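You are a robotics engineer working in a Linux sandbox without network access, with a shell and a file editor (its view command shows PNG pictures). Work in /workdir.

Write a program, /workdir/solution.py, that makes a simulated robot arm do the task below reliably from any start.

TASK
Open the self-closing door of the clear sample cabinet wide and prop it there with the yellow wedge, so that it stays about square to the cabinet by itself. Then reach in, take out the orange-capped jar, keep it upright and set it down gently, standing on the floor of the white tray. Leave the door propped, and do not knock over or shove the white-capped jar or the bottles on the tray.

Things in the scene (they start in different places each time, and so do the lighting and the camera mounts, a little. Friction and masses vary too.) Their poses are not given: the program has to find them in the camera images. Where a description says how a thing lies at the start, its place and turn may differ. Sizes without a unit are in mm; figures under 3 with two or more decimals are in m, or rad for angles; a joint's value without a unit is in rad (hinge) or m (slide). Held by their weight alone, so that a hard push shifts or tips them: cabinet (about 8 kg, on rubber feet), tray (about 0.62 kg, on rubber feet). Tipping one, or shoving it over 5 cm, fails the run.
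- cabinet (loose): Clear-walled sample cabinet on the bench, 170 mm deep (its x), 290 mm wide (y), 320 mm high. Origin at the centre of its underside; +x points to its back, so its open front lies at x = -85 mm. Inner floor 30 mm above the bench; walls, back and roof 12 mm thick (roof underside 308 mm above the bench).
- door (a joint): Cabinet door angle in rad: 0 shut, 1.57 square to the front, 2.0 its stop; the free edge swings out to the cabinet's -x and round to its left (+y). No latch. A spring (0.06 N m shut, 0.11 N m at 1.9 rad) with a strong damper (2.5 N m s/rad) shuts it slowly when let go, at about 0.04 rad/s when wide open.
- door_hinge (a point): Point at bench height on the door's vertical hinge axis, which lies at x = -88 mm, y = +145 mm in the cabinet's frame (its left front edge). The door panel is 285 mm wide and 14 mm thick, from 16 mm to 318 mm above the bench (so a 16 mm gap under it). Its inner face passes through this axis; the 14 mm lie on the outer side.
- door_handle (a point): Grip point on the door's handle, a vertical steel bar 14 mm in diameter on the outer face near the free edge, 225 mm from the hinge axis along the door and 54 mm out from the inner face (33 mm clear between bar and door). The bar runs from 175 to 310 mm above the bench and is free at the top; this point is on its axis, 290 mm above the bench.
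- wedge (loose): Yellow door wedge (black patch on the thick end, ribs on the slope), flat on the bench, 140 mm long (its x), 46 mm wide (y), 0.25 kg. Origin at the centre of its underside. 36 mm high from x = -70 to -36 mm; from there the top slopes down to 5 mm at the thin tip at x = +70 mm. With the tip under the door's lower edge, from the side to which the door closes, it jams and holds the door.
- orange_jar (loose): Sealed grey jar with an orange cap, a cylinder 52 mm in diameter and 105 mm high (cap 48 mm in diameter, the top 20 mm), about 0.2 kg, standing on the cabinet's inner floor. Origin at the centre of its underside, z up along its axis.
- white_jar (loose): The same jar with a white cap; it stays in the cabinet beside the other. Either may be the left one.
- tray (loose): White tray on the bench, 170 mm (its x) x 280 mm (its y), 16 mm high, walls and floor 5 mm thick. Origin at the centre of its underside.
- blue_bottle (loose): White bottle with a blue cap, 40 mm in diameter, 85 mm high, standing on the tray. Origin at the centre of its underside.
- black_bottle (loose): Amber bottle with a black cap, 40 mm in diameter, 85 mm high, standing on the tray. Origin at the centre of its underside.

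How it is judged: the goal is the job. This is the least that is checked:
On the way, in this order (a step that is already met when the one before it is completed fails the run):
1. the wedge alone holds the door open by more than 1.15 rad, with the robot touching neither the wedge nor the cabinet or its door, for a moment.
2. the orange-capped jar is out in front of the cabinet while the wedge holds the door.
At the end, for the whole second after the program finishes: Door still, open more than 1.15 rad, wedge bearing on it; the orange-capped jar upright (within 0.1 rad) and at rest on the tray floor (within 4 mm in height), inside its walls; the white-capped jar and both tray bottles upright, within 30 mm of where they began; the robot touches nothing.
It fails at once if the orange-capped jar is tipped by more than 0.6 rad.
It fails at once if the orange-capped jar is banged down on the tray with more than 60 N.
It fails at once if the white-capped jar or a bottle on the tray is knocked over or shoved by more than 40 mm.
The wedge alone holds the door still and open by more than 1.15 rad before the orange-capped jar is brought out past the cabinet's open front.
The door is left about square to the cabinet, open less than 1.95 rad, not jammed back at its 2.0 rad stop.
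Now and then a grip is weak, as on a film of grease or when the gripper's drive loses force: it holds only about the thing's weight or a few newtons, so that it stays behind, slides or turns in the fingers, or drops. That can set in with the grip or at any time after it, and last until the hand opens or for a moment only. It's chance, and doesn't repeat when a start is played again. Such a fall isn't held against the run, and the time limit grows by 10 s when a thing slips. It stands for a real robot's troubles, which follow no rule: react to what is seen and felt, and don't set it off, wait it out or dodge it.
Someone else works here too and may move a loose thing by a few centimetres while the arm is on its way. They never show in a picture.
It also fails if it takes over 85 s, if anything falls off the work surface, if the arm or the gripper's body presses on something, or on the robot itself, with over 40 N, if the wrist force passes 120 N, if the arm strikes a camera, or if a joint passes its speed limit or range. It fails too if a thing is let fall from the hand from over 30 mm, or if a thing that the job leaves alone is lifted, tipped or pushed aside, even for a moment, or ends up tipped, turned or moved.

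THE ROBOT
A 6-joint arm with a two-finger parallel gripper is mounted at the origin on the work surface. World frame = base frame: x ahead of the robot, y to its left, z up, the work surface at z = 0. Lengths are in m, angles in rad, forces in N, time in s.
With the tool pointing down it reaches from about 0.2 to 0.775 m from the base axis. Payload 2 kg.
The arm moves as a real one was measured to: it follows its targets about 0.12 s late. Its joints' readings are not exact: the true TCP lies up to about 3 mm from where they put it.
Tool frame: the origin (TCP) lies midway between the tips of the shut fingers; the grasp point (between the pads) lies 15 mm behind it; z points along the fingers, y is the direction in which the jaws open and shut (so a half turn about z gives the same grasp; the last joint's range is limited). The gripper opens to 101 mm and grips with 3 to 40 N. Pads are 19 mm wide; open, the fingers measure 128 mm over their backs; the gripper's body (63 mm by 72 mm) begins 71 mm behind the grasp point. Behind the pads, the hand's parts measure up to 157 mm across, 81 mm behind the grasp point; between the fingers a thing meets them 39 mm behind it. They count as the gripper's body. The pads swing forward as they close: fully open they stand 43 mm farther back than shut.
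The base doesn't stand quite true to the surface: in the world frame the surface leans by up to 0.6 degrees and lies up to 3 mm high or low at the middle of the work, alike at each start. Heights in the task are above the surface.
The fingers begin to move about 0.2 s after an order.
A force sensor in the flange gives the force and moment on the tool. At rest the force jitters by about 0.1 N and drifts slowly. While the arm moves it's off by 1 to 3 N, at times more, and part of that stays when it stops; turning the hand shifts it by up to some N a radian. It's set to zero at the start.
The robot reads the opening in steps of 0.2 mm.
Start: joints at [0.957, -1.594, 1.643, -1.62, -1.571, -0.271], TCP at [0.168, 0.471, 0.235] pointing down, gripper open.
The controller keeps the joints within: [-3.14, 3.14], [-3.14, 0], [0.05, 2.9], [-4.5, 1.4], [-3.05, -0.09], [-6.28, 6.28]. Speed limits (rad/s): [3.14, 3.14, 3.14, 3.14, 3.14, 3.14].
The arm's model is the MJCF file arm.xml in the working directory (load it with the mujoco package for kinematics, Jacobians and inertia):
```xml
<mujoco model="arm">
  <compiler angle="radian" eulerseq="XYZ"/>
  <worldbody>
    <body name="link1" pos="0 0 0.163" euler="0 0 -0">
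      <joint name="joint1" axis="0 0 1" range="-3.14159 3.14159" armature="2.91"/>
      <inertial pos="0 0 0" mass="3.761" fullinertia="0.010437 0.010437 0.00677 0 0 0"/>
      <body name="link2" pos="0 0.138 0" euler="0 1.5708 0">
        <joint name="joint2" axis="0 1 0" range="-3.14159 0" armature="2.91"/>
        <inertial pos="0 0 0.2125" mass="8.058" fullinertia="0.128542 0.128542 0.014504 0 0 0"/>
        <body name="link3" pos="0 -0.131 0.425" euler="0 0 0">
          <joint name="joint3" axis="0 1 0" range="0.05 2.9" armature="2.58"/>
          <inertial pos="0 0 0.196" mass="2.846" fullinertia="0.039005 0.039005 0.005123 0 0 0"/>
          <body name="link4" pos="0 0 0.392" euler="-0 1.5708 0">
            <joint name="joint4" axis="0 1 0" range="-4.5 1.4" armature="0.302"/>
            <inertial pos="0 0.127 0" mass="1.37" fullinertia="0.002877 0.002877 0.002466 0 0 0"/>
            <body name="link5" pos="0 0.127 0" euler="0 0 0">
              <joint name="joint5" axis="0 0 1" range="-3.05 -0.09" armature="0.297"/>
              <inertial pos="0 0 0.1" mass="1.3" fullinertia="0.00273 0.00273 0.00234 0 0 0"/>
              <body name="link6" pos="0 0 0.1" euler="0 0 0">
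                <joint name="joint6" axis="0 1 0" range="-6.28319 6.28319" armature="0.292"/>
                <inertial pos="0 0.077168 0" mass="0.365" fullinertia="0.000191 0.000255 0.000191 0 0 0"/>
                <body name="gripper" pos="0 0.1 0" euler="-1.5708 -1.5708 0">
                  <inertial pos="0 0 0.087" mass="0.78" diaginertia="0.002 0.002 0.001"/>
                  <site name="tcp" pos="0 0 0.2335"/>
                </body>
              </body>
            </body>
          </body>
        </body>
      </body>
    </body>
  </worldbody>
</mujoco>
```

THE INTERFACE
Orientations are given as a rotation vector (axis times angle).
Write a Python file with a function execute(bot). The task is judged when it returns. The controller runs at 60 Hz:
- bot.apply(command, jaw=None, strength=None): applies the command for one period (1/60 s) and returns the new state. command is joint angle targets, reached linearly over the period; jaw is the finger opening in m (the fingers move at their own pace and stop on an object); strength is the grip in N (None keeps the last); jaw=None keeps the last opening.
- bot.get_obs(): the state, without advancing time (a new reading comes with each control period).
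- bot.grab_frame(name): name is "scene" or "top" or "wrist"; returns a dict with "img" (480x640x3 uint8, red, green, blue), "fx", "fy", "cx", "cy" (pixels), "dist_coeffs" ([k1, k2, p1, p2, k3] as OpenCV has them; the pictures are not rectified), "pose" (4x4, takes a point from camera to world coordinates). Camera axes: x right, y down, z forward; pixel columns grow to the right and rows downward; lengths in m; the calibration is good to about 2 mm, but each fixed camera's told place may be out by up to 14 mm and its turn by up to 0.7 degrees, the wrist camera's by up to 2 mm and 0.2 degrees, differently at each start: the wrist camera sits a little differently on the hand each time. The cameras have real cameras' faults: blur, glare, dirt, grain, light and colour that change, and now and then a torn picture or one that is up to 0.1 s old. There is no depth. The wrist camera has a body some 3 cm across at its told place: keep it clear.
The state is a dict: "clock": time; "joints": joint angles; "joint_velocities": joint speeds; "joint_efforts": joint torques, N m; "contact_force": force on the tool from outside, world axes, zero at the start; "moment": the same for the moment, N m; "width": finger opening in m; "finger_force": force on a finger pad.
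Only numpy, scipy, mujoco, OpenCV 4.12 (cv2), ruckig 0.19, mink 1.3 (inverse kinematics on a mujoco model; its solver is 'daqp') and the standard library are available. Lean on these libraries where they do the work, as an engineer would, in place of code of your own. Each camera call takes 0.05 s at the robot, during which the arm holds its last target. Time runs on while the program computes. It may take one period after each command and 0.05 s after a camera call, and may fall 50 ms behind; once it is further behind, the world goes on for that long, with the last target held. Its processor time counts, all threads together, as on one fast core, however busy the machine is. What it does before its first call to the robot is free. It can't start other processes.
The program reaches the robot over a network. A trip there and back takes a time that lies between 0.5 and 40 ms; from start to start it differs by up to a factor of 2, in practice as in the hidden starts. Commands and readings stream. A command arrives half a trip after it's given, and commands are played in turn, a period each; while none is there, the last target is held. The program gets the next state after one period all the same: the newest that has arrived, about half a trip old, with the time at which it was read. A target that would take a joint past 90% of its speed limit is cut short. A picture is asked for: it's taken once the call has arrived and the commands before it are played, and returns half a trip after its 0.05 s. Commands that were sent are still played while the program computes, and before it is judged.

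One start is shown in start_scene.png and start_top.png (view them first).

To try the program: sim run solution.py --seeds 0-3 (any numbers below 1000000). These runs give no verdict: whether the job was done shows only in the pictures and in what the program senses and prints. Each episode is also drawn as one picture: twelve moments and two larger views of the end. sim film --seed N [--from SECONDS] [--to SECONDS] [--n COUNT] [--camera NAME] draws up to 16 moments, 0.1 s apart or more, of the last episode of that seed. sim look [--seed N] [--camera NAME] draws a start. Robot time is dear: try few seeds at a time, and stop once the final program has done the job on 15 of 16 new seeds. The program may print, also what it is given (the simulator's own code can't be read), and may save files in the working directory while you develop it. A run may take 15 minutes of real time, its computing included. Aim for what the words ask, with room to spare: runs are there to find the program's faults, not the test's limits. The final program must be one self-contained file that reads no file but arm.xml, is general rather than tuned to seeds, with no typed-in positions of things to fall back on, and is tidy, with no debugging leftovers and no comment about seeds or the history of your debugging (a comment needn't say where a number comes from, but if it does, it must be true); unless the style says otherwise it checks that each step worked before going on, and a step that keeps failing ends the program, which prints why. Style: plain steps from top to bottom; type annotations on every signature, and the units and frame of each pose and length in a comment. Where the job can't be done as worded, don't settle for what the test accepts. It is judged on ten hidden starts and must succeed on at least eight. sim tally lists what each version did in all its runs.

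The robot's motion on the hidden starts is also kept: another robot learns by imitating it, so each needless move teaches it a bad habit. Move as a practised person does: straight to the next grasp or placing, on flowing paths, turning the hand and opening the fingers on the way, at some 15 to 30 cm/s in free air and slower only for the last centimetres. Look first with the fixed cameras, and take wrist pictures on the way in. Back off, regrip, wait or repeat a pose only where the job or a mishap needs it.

View /workdir/start_scene.png

View /workdir/start_top.png

```bash
cd /workdir; ls -la; sim --help; sim run --help; sim look --help; sim film --help; nproc; python -c "import matplotlib; print('mpl')"
```

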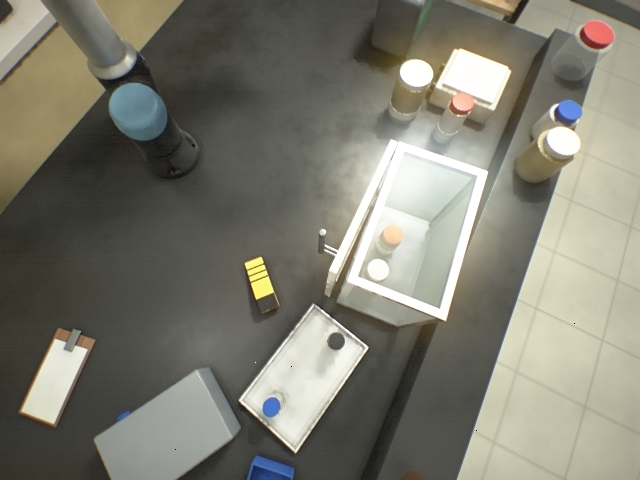

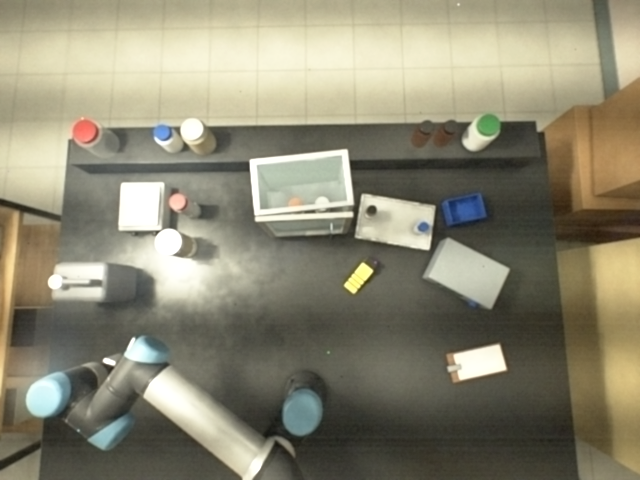

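```text
total 716
drwxr-xr-x  3 agent agent   4096 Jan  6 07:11 .
drwxr-xr-x 23 root  root    4096 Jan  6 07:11 ..
-rw-r--r--  1 agent agent   1909 Jan  1  1970 arm.xml
drwxr-xr-x  2 agent agent   4096 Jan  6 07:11 pics
-rw-r--r--  1 agent agent 378043 Jan  1  1970 start_scene.png
-rw-r--r--  1 agent agent 332061 Jan  1  1970 start_top.png
usage: sim [-h] {run,look,film,tally} ...

positional arguments:
  {run,look,film,tally}

options:
  -h, --help            show this help message and exit
usage: sim run [-h] [--seeds SEEDS] [--film] program

positional arguments:
  program

options:
  -h, --help     show this help message and exit
  --seeds SEEDS
  --film
usage: sim look [-h] [--seed SEED] [--camera CAMERA]

options:
  -h, --help       show this help message and exit
  --seed SEED
  --camera CAMERA
usage: sim film [-h] [--seed SEED] [--from START] [--to STOP] [--n N]
                [--camera CAMERA]

options:
  -h, --help       show this help message and exit
  --seed SEED
  --from START
  --to STOP
  --n N
  --camera CAMERA
4
Traceback (most recent call last):
  File "<string>", line 1, in <module>
    import matplotlib; print('mpl')
    ^^^^^^^^^^^^^^^^^
ModuleNotFoundError: No module named 'matplotlib'
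```

```bash
cd /workdir; sim look --seed 1; sim look --seed 2 --camera top; sim look --seed 3 --camera wrist; ls -la pics; sim tally
```

```text
picture: /workdir/pics/look_1.png
picture: /workdir/pics/look_2.png
picture: /workdir/pics/look_3.png
total 920
drwxr-xr-x 2 agent agent   4096 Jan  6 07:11 .
drwxr-xr-x 3 agent agent   4096 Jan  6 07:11 ..
-rw-r--r-- 1 agent agent 349055 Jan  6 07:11 look_1.png
-rw-r--r-- 1 agent agent 362625 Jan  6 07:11 look_2.png
-rw-r--r-- 1 agent agent 215321 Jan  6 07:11 look_3.png
no runs yet
```

View /workdir/pics/look_1.png

View /workdir/pics/look_2.png

View /workdir/pics/look_3.png

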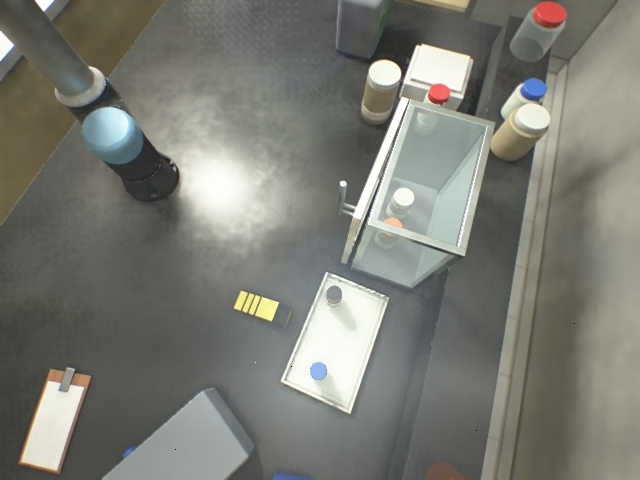

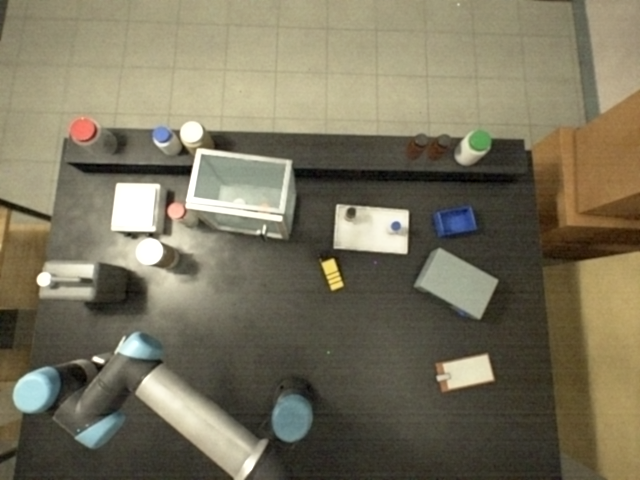

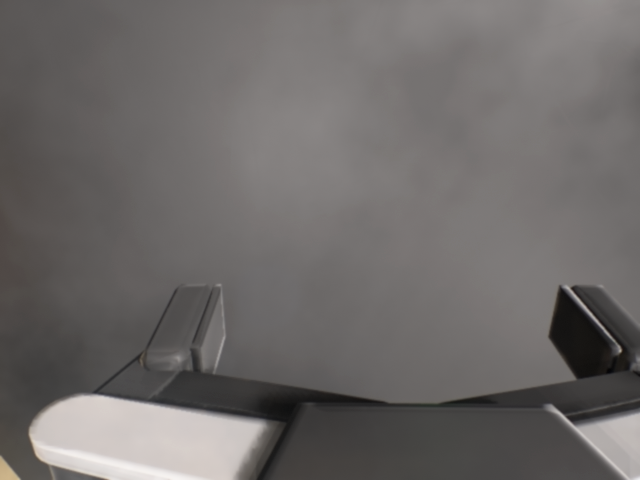

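```bash
cd /workdir; mkdir -p data dev; cat > dev/collect.py <<'E'
import pickle, time, os, numpy as np
def execute(bot):
    o=bot.get_obs()
    d={'obs':o}
    for n in ['scene','top','wrist']:
        d[n]=bot.grab_frame(n)
    d['scene2']=bot.grab_frame('scene'); d['top2']=bot.grab_frame('top')
    k=len([f for f in os.listdir('data') if f.startswith('start')])
    pickle.dump(d,open(f'data/start_{time.time_ns()}.pkl','wb'))
    np.set_printoptions(precision=4,suppress=True)
    print(o, bot.get_obs()['clock'], os.getcwd())
    for n in ['scene','top','wrist']:
        print(n,{k:v for k,v in d[n].items() if k!='img'})
E
time sim run dev/collect.py --seeds 0-1; ls data
```

```text
seed 0: ran (1.57 s)
  peaks (forces smoothed over 0.04 s; joint_speed as a share of its limit): {'wrist_N': 0.02, 'joint_speed': 0.0}
  printed:
    {'clock': 0.0, 'joints': array([ 0.9567, -1.5939,  1.6434, -1.6203, -1.5708, -0.2713]), 'joint_velocities': array([ 0.0006,  0.0001, -0.0004, -0.001 , -0.    , -0.0005]), 'joint_efforts': array([ -0.1928, -21.2448, -22.5324,  -2.4145,  -0.0102,   0.0024]), 'contact_force': array([0., 0., 0.]), 'moment': array([-0.0001, -0.001 ,  0.0006]), 'finger_force': 0.0, 'width': 0.10080000000000001} 0.275 /workdir
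    scene {'fx': 339.4, 'fy': 338.48, 'cx': 316.53, 'cy': 232.51, 'dist_coeffs': array([ 0.057, -0.05 ,  0.   ,  0.   ,  0.   ]), 'pose': array([[ 0.9341,  0.3367, -0.1189,  0.6131],
           [ 0.3568, -0.8912,  0.2801, -0.2841],
           [-0.0117, -0.304 , -0.9526,  0.9097],
           [ 0.    ,  0.    ,  0.    ,  1.    ]])}
    top {'fx': 349.69333333333327, 'fy': 349.48, 'cx': 320.84666666666664, 'cy': 244.40666666666667, 'dist_coeffs': array([0., 0., 0., 0., 0.]), 'pose': array([[-0.013 , -0.987 ,  0.1601,  0.3587],
           [-0.9999,  0.0118, -0.0084, -0.0718],
           [ 0.0065, -0.1602, -0.9871,  1.3083],
           [ 0.    ,  0.    ,  0.    ,  1.    ]])}
    wrist {'fx': 492.0, 'fy': 492.0, 'cx': 319.6, 'cy': 209.0, 'dist_coeffs': array([ 0.16, -0.22,  0.  ,  0.  ,  0.  ]), 'pose': array([[ 0.9417, -0.3091, -0.1326,  0.1772],
           [-0.3363, -0.866 , -0.3701,  0.5617],
           [-0.0004,  0.3932, -0.9195,  0.4078],
           [ 0.    ,  0.    ,  0.    ,  1.    ]])}
seed 1: ran (1.58 s)
  peaks (forces smoothed over 0.04 s; joint_speed as a share of its limit): {'wrist_N': 0.02, 'joint_speed': 0.0}
  printed:
    {'clock': 0.0, 'joints': array([ 0.9567, -1.5939,  1.6434, -1.6203, -1.5708, -0.2713]), 'joint_velocities': array([ 0.0002,  0.0004, -0.0003, -0.0008,  0.0012,  0.    ]), 'joint_efforts': array([ -0.1916, -21.2522, -22.5296,  -2.4137,  -0.0039,   0.0054]), 'contact_force': array([0., 0., 0.]), 'moment': array([0.0114, 0.0076, 0.0043]), 'finger_force': 0.0, 'width': 0.10080000000000001} 0.2833 /workdir
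    scene {'fx': 339.4, 'fy': 338.48, 'cx': 316.53, 'cy': 232.51, 'dist_coeffs': array([ 0.057, -0.05 ,  0.   ,  0.   ,  0.   ]), 'pose': array([[ 0.9401,  0.3184, -0.1218,  0.619 ],
           [ 0.3409, -0.8802,  0.3302, -0.3034],
           [-0.002 , -0.3519, -0.936 ,  0.8637],
           [ 0.    ,  0.    ,  0.    ,  1.    ]])}
    top {'fx': 349.69333333333327, 'fy': 349.48, 'cx': 320.84666666666664, 'cy': 244.40666666666667, 'dist_coeffs': array([0., 0., 0., 0., 0.]), 'pose': array([[-0.0197, -0.9854,  0.1693,  0.3314],
           [-0.9998,  0.0201,  0.0008, -0.0582],
           [-0.0042, -0.1692, -0.9856,  1.3231],
           [ 0.    ,  0.    ,  0.    ,  1.    ]])}
    wrist {'fx': 492.0, 'fy': 492.0, 'cx': 319.6, 'cy': 209.0, 'dist_coeffs': array([ 0.16, -0.22,  0.  ,  0.  ,  0.  ]), 'pose': array([[ 0.9417, -0.3091, -0.1326,  0.1772],
           [-0.3363, -0.866 , -0.3701,  0.5617],
           [-0.0004,  0.3932, -0.9195,  0.4078],
           [ 0.    ,  0.    ,  0.    ,  1.    ]])}
2 run
start_1799219529970986885.pkl
start_1799219530687444648.pkl

real	0m4.216s
user	0m0.029s
sys	0m0.004s
```

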